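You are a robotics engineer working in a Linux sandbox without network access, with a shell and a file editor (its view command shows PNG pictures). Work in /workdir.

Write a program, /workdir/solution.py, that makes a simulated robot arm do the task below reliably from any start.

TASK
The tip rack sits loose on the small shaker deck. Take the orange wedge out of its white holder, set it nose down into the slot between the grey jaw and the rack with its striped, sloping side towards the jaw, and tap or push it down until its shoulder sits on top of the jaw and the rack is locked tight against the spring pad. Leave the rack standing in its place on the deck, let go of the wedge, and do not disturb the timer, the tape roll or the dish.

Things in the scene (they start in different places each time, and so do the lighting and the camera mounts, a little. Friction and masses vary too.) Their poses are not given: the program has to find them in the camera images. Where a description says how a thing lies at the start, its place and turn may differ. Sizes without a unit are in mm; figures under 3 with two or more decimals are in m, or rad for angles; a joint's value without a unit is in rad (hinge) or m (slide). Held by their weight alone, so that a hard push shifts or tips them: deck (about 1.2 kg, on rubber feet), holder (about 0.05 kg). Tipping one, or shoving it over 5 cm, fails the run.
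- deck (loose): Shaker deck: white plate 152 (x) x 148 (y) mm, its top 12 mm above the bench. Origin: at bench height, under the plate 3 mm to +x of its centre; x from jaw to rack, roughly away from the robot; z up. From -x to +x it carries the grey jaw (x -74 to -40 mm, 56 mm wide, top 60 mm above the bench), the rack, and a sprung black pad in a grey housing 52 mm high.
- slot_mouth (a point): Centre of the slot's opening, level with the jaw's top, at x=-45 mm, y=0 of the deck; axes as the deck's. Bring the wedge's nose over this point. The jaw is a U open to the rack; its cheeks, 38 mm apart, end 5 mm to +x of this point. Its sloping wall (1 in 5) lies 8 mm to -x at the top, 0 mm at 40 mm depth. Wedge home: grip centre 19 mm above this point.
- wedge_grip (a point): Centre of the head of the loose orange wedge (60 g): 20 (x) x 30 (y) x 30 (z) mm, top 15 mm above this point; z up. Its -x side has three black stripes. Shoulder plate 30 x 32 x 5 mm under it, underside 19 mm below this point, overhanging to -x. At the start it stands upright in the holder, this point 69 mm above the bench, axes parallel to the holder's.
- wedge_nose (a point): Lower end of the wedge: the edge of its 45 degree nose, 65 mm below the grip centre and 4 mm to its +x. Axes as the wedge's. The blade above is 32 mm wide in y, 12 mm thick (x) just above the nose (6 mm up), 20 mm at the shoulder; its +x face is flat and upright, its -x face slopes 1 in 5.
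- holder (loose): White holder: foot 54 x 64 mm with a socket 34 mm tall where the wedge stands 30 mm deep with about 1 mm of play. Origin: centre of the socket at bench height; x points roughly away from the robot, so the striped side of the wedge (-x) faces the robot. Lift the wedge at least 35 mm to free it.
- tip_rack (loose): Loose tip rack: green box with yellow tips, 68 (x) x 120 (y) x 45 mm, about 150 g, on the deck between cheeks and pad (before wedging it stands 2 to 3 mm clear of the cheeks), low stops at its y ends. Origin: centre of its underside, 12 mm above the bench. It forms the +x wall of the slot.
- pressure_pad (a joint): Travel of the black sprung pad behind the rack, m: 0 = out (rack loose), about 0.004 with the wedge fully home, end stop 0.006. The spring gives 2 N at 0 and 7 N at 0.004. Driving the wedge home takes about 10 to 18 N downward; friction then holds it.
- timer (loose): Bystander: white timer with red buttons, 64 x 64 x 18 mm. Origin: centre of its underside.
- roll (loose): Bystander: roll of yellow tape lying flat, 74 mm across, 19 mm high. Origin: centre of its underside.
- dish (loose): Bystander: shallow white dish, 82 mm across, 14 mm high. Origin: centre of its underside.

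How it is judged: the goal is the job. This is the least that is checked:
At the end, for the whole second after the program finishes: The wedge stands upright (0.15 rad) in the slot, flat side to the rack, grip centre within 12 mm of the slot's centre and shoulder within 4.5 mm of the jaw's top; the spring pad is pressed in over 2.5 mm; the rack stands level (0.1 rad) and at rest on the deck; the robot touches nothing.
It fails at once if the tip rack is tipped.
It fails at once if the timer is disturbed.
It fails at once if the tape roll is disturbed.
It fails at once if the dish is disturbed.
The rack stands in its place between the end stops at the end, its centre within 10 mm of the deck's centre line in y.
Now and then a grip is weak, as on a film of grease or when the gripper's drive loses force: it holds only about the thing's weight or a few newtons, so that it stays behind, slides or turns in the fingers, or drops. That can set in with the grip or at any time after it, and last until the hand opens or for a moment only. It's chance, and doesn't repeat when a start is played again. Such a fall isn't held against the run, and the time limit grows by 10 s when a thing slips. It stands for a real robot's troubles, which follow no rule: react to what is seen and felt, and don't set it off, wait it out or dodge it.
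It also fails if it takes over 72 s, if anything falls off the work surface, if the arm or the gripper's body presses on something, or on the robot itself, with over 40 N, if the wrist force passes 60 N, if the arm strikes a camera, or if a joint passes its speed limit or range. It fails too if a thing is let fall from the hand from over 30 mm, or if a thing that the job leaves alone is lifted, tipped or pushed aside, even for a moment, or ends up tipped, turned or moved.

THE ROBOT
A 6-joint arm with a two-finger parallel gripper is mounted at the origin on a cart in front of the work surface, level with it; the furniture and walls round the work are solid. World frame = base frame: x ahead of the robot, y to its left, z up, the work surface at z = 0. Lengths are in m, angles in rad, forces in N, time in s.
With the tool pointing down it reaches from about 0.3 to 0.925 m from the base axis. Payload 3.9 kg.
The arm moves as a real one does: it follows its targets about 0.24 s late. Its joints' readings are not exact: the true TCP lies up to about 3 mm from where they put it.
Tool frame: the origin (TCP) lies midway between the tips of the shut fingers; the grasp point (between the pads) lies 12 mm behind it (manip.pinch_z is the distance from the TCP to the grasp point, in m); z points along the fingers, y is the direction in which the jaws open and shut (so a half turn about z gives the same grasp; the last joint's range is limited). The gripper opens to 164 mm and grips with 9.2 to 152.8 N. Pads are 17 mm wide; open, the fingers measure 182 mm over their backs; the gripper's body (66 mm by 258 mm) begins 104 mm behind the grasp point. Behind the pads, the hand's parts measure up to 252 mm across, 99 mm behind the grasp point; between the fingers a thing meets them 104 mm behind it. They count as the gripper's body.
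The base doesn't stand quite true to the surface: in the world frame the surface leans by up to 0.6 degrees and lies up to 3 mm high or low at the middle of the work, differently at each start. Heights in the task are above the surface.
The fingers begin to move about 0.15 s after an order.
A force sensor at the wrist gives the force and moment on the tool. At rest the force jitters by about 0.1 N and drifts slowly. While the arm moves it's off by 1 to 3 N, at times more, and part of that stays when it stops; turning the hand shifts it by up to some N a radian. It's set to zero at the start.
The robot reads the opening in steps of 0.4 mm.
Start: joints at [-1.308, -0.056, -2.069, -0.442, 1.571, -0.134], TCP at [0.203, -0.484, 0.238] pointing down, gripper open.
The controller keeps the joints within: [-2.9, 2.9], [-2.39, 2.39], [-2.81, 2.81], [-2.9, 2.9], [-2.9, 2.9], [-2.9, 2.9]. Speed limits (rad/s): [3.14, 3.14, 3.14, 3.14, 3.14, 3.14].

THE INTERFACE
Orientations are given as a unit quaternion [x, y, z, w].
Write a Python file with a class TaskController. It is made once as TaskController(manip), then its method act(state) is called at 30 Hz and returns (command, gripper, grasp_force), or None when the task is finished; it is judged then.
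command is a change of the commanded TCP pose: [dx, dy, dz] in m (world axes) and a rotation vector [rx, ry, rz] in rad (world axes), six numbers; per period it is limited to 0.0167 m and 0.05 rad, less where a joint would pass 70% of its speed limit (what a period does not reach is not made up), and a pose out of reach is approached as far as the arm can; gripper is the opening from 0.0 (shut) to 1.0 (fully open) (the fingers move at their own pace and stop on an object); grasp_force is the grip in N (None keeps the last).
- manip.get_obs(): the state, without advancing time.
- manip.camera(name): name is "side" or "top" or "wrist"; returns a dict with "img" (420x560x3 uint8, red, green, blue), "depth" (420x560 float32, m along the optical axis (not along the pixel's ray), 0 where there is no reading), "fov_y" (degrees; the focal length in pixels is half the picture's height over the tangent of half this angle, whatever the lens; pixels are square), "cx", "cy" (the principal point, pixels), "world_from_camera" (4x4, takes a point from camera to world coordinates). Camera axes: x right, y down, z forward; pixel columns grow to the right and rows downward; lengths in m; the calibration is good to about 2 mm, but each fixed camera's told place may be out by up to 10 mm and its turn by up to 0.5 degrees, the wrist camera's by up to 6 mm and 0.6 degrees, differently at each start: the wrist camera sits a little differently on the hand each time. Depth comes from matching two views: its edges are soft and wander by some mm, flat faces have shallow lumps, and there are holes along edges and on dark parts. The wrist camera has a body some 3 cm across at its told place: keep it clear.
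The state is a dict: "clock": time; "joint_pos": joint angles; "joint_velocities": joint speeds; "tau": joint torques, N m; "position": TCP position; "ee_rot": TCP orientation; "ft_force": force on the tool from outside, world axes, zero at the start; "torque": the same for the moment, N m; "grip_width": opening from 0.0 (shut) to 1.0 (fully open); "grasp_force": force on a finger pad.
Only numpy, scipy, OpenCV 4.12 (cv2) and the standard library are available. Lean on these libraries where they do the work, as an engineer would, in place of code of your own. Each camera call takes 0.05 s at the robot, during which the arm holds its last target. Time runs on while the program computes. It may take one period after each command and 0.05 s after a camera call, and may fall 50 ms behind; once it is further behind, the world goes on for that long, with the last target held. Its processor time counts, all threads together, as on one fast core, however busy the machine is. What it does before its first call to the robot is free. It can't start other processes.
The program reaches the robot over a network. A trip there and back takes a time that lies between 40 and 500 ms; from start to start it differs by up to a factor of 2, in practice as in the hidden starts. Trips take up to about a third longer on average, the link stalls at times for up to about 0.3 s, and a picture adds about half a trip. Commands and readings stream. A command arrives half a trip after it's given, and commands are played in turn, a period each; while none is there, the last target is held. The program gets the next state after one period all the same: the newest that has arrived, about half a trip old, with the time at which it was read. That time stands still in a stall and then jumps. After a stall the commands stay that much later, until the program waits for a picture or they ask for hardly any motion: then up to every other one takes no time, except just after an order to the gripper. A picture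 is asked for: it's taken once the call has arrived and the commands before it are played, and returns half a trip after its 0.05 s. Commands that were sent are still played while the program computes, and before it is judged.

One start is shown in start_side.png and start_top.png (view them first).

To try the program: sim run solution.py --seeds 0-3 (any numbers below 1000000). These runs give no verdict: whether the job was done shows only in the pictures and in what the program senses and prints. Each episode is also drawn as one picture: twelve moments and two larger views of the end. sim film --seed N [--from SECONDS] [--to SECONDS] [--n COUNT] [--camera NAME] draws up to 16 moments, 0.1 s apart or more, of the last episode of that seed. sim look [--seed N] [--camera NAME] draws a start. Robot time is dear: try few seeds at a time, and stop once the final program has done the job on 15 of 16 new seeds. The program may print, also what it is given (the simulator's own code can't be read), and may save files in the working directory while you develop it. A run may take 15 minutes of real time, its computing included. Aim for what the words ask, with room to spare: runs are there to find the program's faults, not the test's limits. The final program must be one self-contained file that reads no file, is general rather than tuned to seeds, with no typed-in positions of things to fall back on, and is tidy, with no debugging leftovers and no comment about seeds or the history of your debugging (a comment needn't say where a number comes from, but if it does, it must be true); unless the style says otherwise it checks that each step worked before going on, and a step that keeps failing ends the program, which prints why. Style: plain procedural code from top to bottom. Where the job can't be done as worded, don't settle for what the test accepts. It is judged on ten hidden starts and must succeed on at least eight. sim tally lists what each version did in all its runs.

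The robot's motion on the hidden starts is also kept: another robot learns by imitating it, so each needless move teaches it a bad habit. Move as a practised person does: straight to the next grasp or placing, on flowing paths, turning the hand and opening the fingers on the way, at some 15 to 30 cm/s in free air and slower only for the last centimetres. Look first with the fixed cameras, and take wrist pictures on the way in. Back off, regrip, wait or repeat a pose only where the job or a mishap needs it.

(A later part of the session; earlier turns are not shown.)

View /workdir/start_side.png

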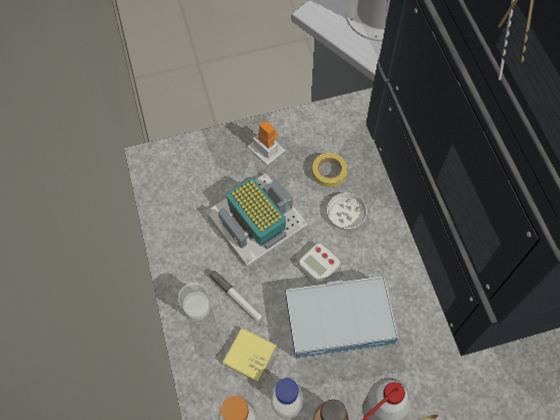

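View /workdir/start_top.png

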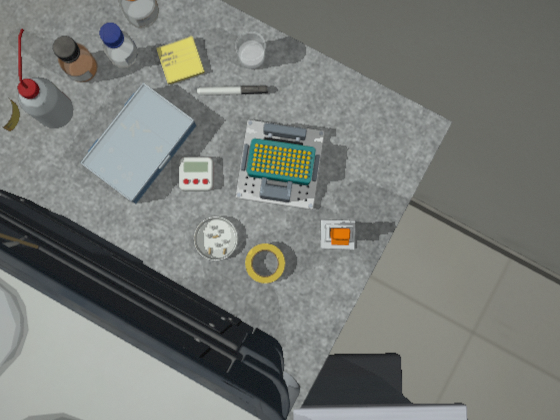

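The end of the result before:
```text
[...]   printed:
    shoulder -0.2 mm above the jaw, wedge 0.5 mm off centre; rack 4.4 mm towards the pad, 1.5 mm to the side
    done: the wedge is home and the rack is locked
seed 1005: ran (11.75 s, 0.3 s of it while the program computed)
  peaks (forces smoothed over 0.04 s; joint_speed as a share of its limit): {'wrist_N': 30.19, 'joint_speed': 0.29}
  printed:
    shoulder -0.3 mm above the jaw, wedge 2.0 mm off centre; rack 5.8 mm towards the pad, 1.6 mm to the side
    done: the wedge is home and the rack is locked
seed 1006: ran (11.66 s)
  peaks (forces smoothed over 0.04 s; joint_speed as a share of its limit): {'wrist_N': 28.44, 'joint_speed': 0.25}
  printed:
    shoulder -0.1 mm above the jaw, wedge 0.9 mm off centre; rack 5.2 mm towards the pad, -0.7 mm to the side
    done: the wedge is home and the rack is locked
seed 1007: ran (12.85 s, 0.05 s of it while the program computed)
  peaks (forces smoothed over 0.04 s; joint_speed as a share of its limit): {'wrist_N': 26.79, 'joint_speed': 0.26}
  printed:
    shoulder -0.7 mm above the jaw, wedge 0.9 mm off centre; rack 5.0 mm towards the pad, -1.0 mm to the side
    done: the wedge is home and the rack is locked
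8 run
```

```bash
cd /workdir; sim run solution.py --seeds 1008-1015 | grep -v drawn; cat > ends.py <<'E'
import cv2,glob,numpy as np
ims=[]
for s in range(1000,1016):
    i=cv2.imread(sorted(glob.glob('pics/film_*_%d.png'%s))[-1]);c=i[735:995,160:460].copy();cv2.putText(c,str(s),(5,20),0,.7,(0,0,255),2);ims.append(cv2.resize(c,None,fx=1.6,fy=1.6,interpolation=cv2.INTER_CUBIC))
cv2.imwrite('a.png',np.vstack([np.hstack(ims[i:i+4]) for i in range(0,16,4)]))
E
python3 ends.py; cp pics/film_*_1003.png b.png
```

View /workdir/a.png

View /workdir/b.png

```text
seed 1008: ran (12.07 s, 0.64 s of it while the program computed)
  peaks (forces smoothed over 0.04 s; joint_speed as a share of its limit): {'wrist_N': 31.27, 'joint_speed': 0.29}
  printed:
    shoulder 0.3 mm above the jaw, wedge 0.5 mm off centre; rack 5.2 mm towards the pad, 1.3 mm to the side
    done: the wedge is home and the rack is locked
seed 1009: ran (11.84 s, 0.48 s of it while the program computed)
  peaks (forces smoothed over 0.04 s; joint_speed as a share of its limit): {'wrist_N': 28.96, 'joint_speed': 0.22}
  printed:
    shoulder -0.3 mm above the jaw, wedge 0.5 mm off centre; rack 4.5 mm towards the pad, 0.4 mm to the side
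    done: the wedge is home and the rack is locked
seed 1010: ran (11.72 s, 0.38 s of it while the program computed)
  peaks (forces smoothed over 0.04 s; joint_speed as a share of its limit): {'wrist_N': 35.14, 'joint_speed': 0.22}
  printed:
    shoulder -0.4 mm above the jaw, wedge 2.0 mm off centre; rack 5.3 mm towards the pad, 1.2 mm to the side
    done: the wedge is home and the rack is locked
seed 1011: ran (12.4 s, 0.53 s of it while the program computed)
  peaks (forces smoothed over 0.04 s; joint_speed as a share of its limit): {'wrist_N': 27.99, 'joint_speed': 0.21}
  printed:
    shoulder -0.2 mm above the jaw, wedge 1.7 mm off centre; rack 5.8 mm towards the pad, 0.0 mm to the side
    done: the wedge is home and the rack is locked
seed 1012: ran (12.42 s, 0.51 s of it while the program computed)
  peaks (forces smoothed over 0.04 s; joint_speed as a share of its limit): {'wrist_N': 27.02, 'joint_speed': 0.24}
  printed:
    shoulder -0.1 mm above the jaw, wedge 0.9 mm off centre; rack 5.0 mm towards the pad, 1.0 mm to the side
    done: the wedge is home and the rack is locked
seed 1013: ran (12.03 s, 0.11 s of it while the program computed)
  peaks (forces smoothed over 0.04 s; joint_speed as a share of its limit): {'wrist_N': 29.3, 'joint_speed': 0.24}
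  printed:
    shoulder -0.3 mm above the jaw, wedge 2.1 mm off centre; rack 5.2 mm towards the pad, -0.8 mm to the side
    done: the wedge is home and the rack is locked
seed 1014: ran (11.86 s, 0.18 s of it while the program computed)
  peaks (forces smoothed over 0.04 s; joint_speed as a share of its limit): {'wrist_N': 30.98, 'joint_speed': 0.21}
  printed:
    shoulder -0.6 mm above the jaw, wedge 0.4 mm off centre; rack 5.1 mm towards the pad, -2.7 mm to the side
    done: the wedge is home and the rack is locked
seed 1015: ran (11.57 s, 0.27 s of it while the program computed)
  peaks (forces smoothed over 0.04 s; joint_speed as a share of its limit): {'wrist_N': 29.73, 'joint_speed': 0.23}
  printed:
    shoulder 0.3 mm above the jaw, wedge 0.3 mm off centre; rack 5.6 mm towards the pad, -1.1 mm to the side
    done: the wedge is home and the rack is locked
8 run
```

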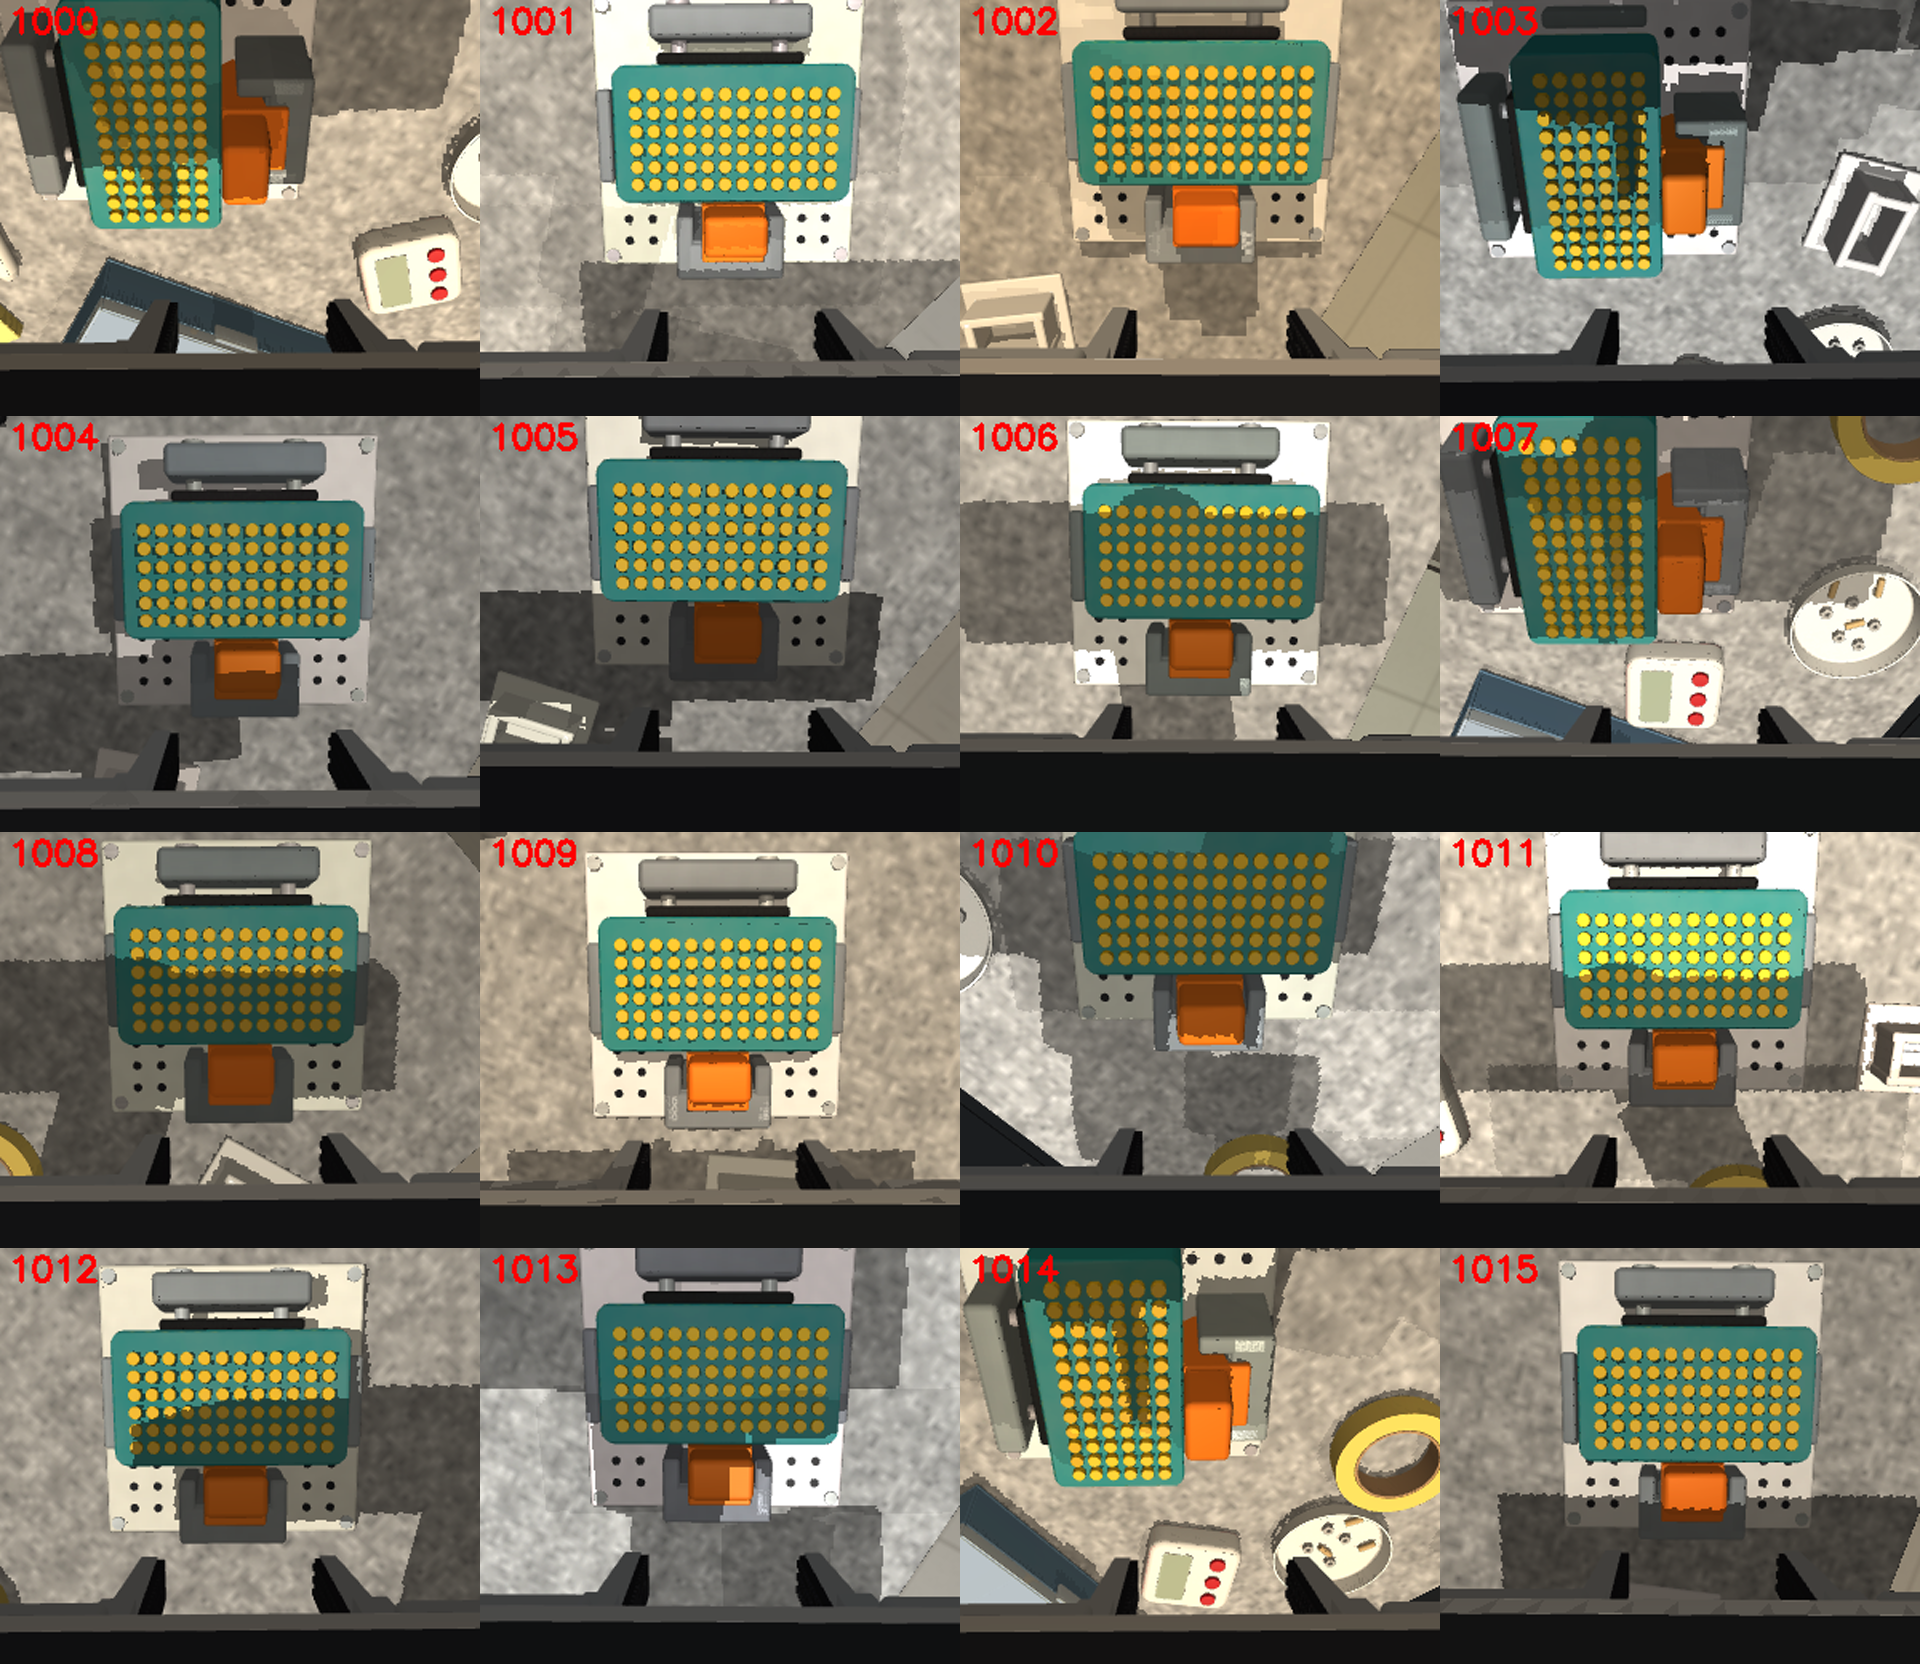

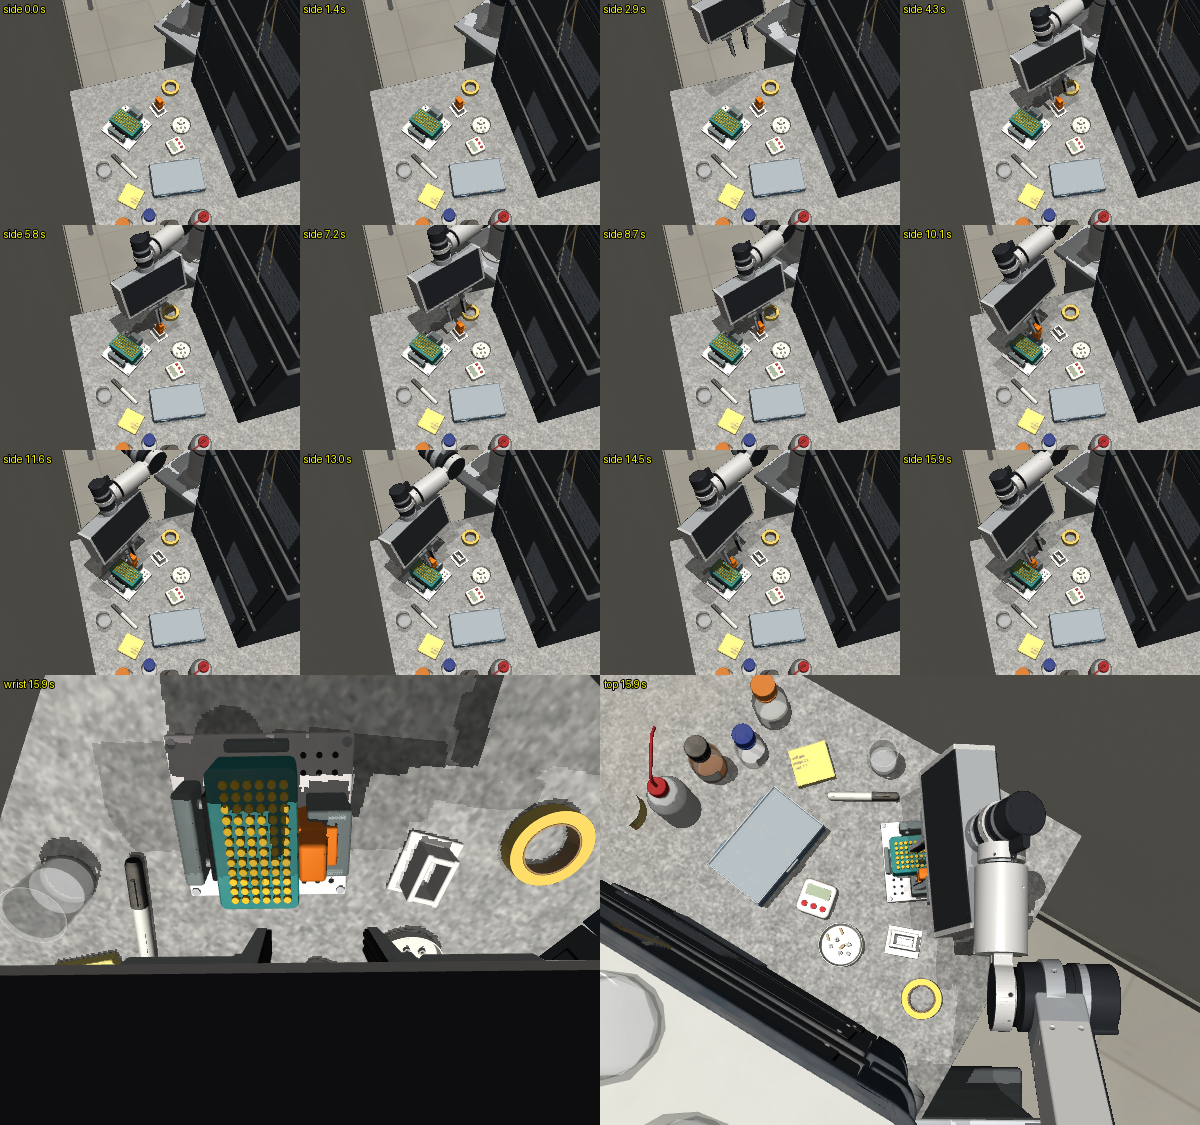

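```bash
cd /workdir; sim tally; mkdir -p scratch; mv cl*.py m.py m2.py mq.py off.py old*.py p*.py rp.py tr.py v.py kin.py dist.* ends.py dev*.py tail.py grab*.py a.png b.png c.png looks data scratch/; ls
```

```text
versions 1-1: 7 runs
version 2, grab2.py: 3 runs, on seeds 0-2; peak wrist force 1 N, highest fall 0 mm, largest shift of a thing to be left alone 0 mm
version 3, dev.py: 2 runs, on seeds 0-1; peak wrist force 32 N, highest fall 0 mm, largest shift of a thing to be left alone 1 mm
version 4, dev.py: 8 runs, on seeds 2-9; peak wrist force 26 N, highest fall 0 mm, largest shift of a thing to be left alone 1 mm
version 5, dev.py: 8 runs, on seeds 9-16; peak wrist force 45 N, highest fall 0 mm, largest shift of a thing to be left alone 2 mm
version 6, dev.py: 6 runs, on seeds 11,15,116,143,150,175; peak wrist force 33 N, highest fall 0 mm, largest shift of a thing to be left alone 2 mm
version 7, probe.py: 1 runs, on seeds 0; peak wrist force 50 N, highest fall 0 mm, largest shift of a thing to be left alone 0 mm
version 8, probe.py: 1 runs, on seeds 0; peak wrist force 1 N, highest fall 0 mm, largest shift of a thing to be left alone 0 mm
version 9, dev.py: 3 runs, on seeds 11,15,175; peak wrist force 31 N, highest fall 0 mm, largest shift of a thing to be left alone 2 mm
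version 10, dev.py: 3 runs, on seeds 11,15,116; peak wrist force 29 N, highest fall 0 mm, largest shift of a thing to be left alone 2 mm
version 11, dev2.py: 2 runs, on seeds 17,175; peak wrist force 24 N, highest fall 0 mm, largest shift of a thing to be left alone 2 mm
version 12, dev.py: 4 runs, on seeds 116,129,143,170; peak wrist force 35 N, highest fall 0 mm, largest shift of a thing to be left alone 2 mm
version 13, solution.py as it stands: 16 runs, on seeds 1000-1015; peak wrist force 35 N, highest fall 0 mm, largest shift of a thing to be left alone 6 mm
pics
scratch
solution.py
start_side.png
start_top.png
```

```bash
cd /workdir; for s in $(seq 1000 1015); do f=$(sim film --seed $s --from 0 --to 30 --n 2 --camera side | awk '{print $2}'); cp $f scratch/se_$s.png; done; python3 - <<'E'
import cv2,numpy as np
ims=[]
for s in range(1000,1016):
    i=cv2.imread('scratch/se_%d.png'%s);h,w=i.shape[:2];a,b=[cv2.cvtColor(x,cv2.COLOR_BGR2GRAY) for x in (i[:,:w//2],i[:,w//2:])]
    c=np.dstack([a,a,b])[int(h*.24):int(h*.72),int(w*.11):int(w*.35)].copy();c=cv2.resize(c,(520,390),interpolation=cv2.INTER_CUBIC);cv2.putText(c,str(s),(5,20),0,.7,(0,255,255),2);ims.append(c)
print(i.shape);cv2.imwrite('scratch/a.png',np.vstack([np.hstack(ims[i:i+4]) for i in range(0,16,4)]))
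E
```

View /workdir/scratch/a.png

```text
(450, 1200, 3)
```

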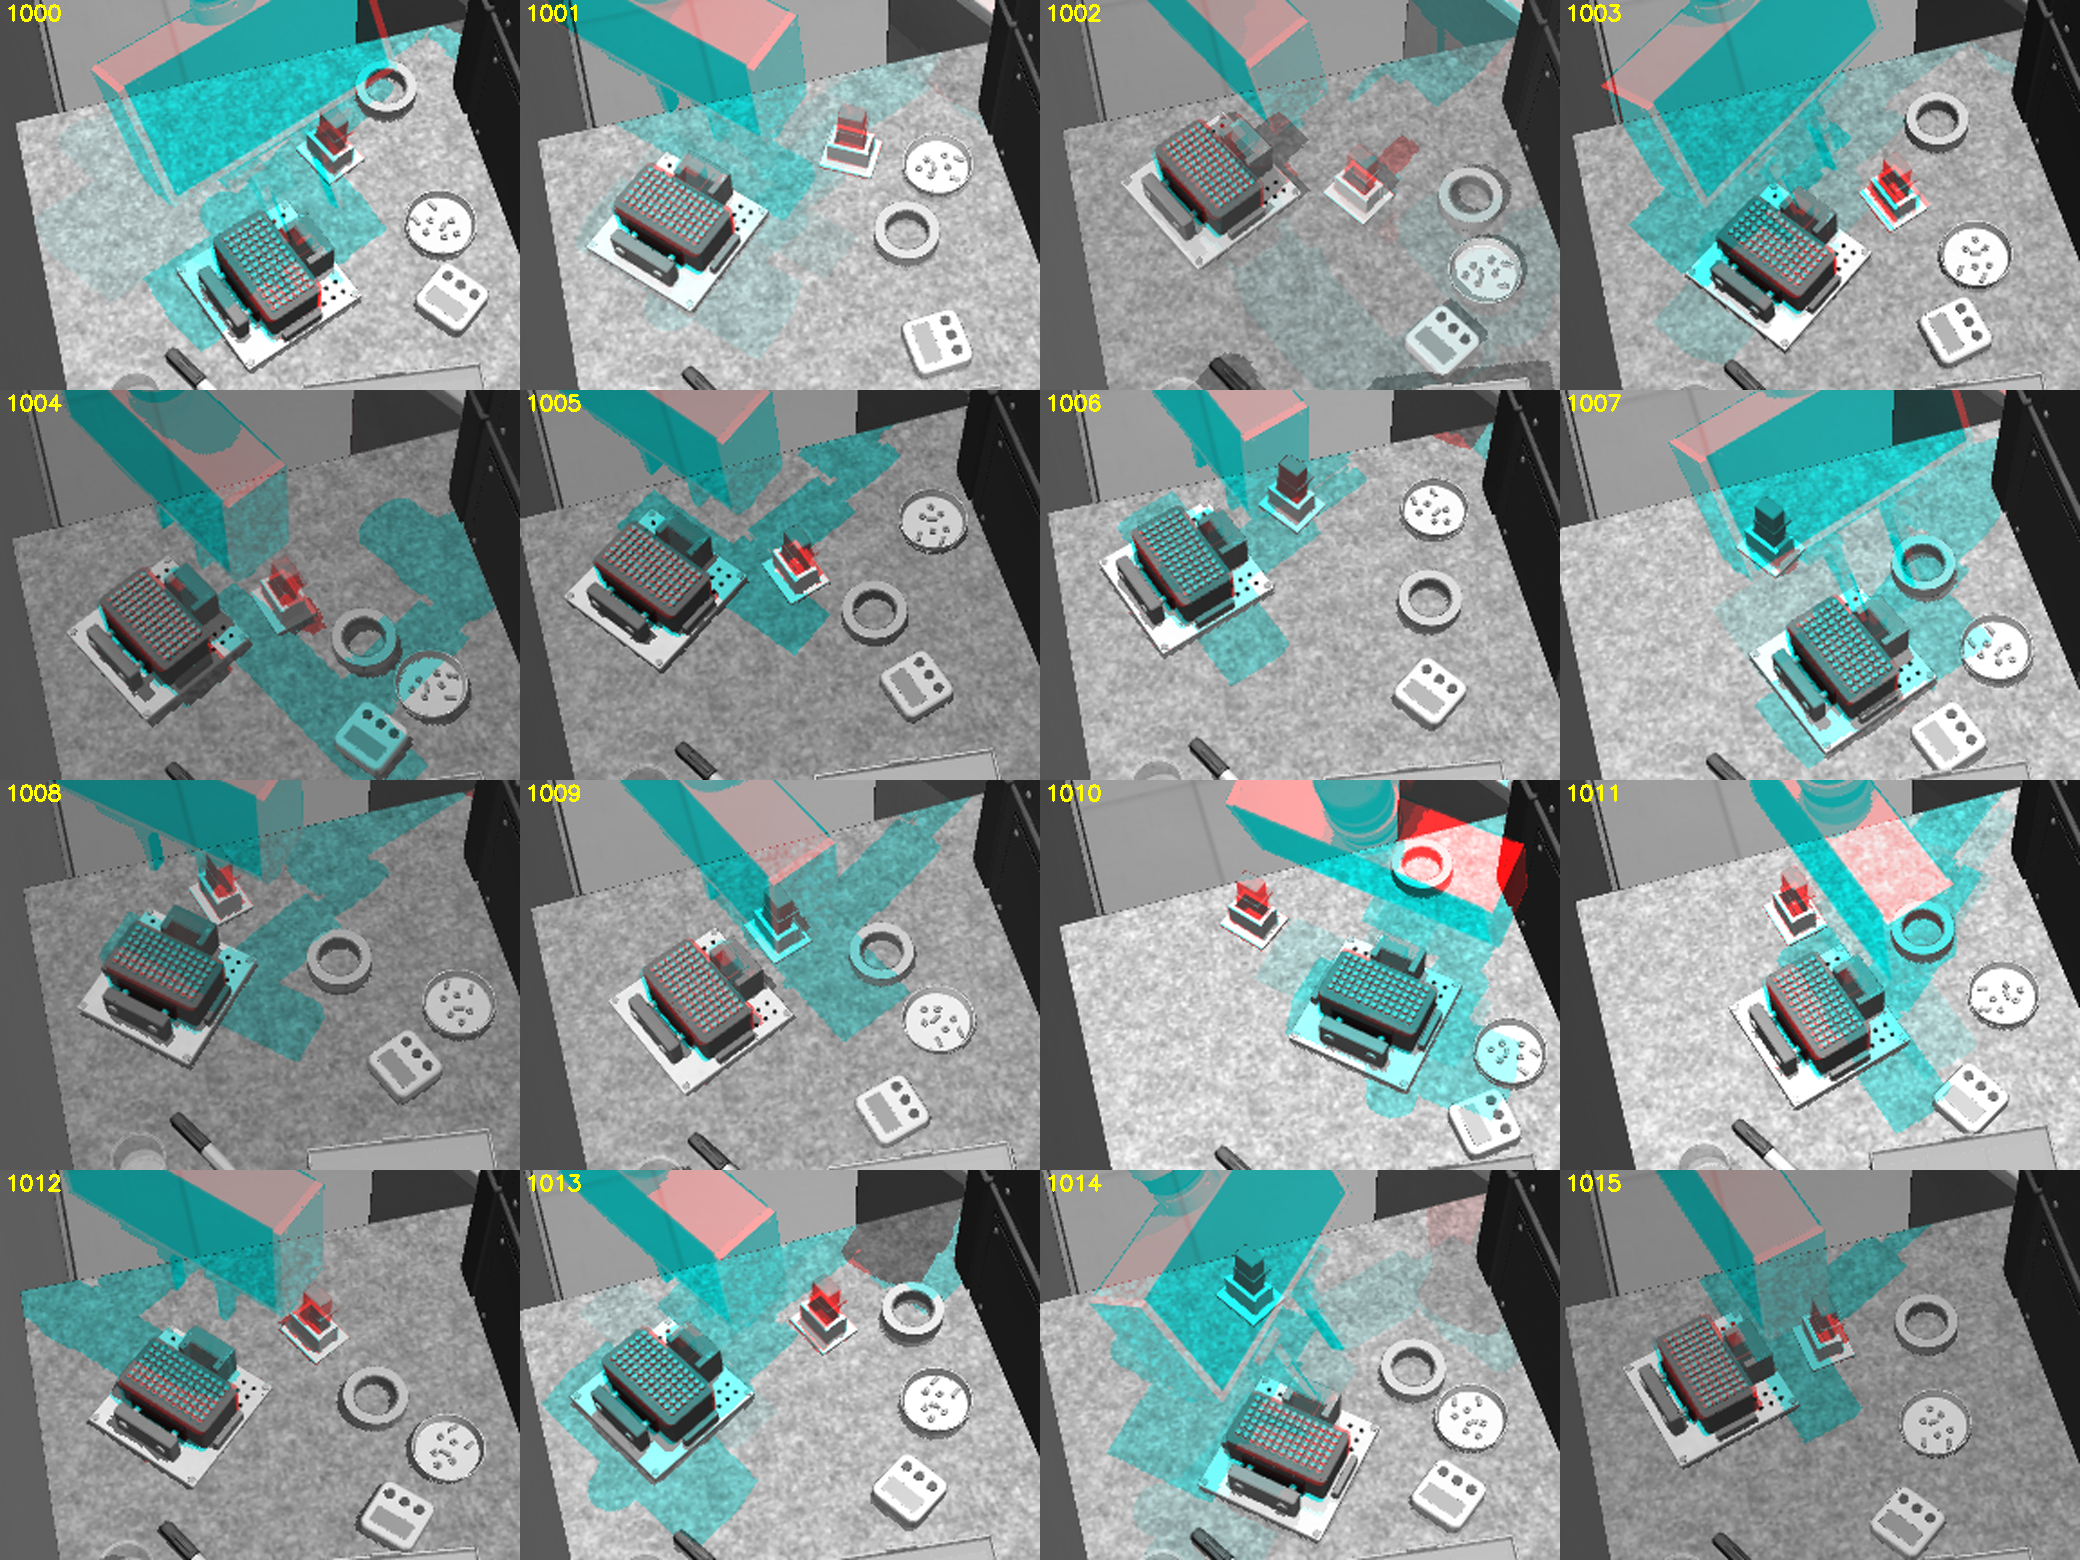

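```bash
cd /workdir; f=$(sim film --seed 1003 --from 5.2 --to 6.7 --n 16 --camera wrist | awk '{print $2}'); cp $f scratch/b.png
```

View /workdir/scratch/b.png

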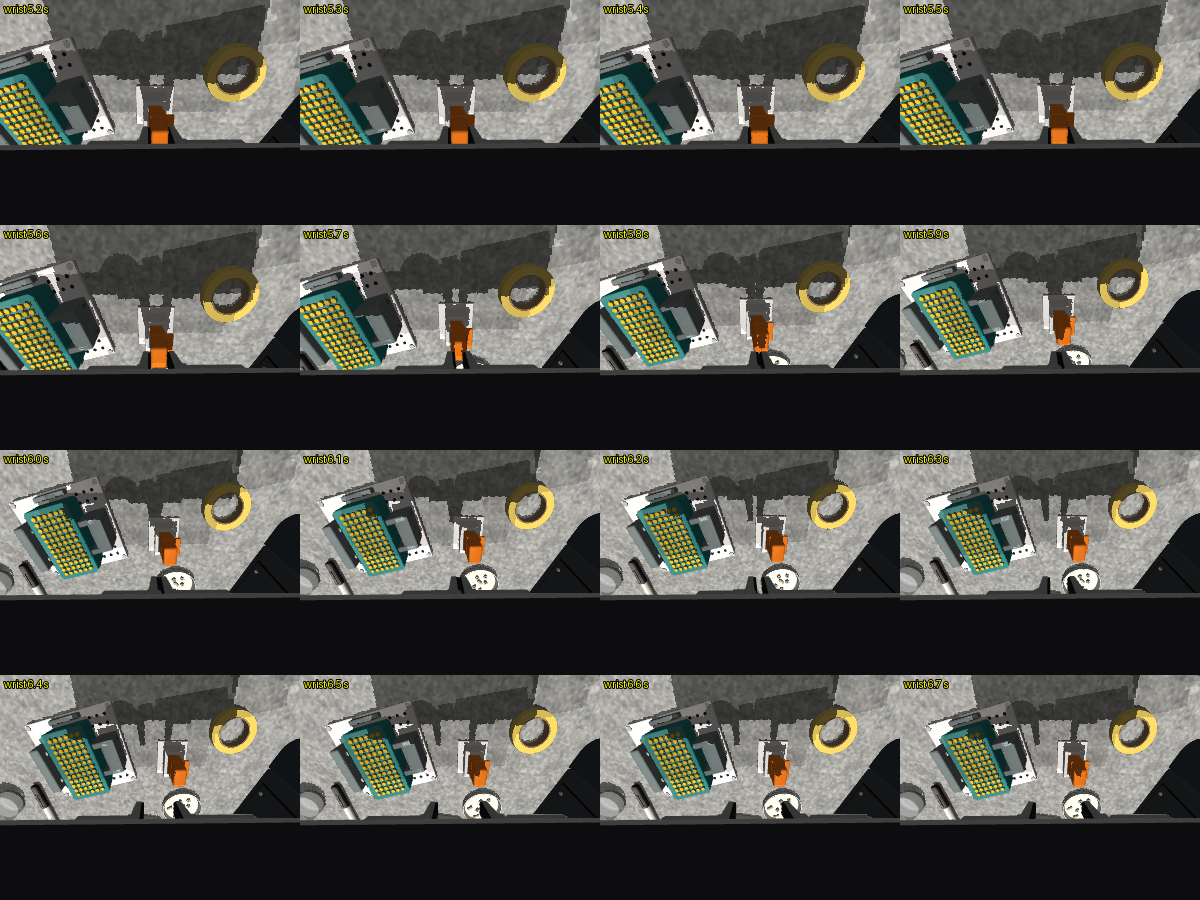

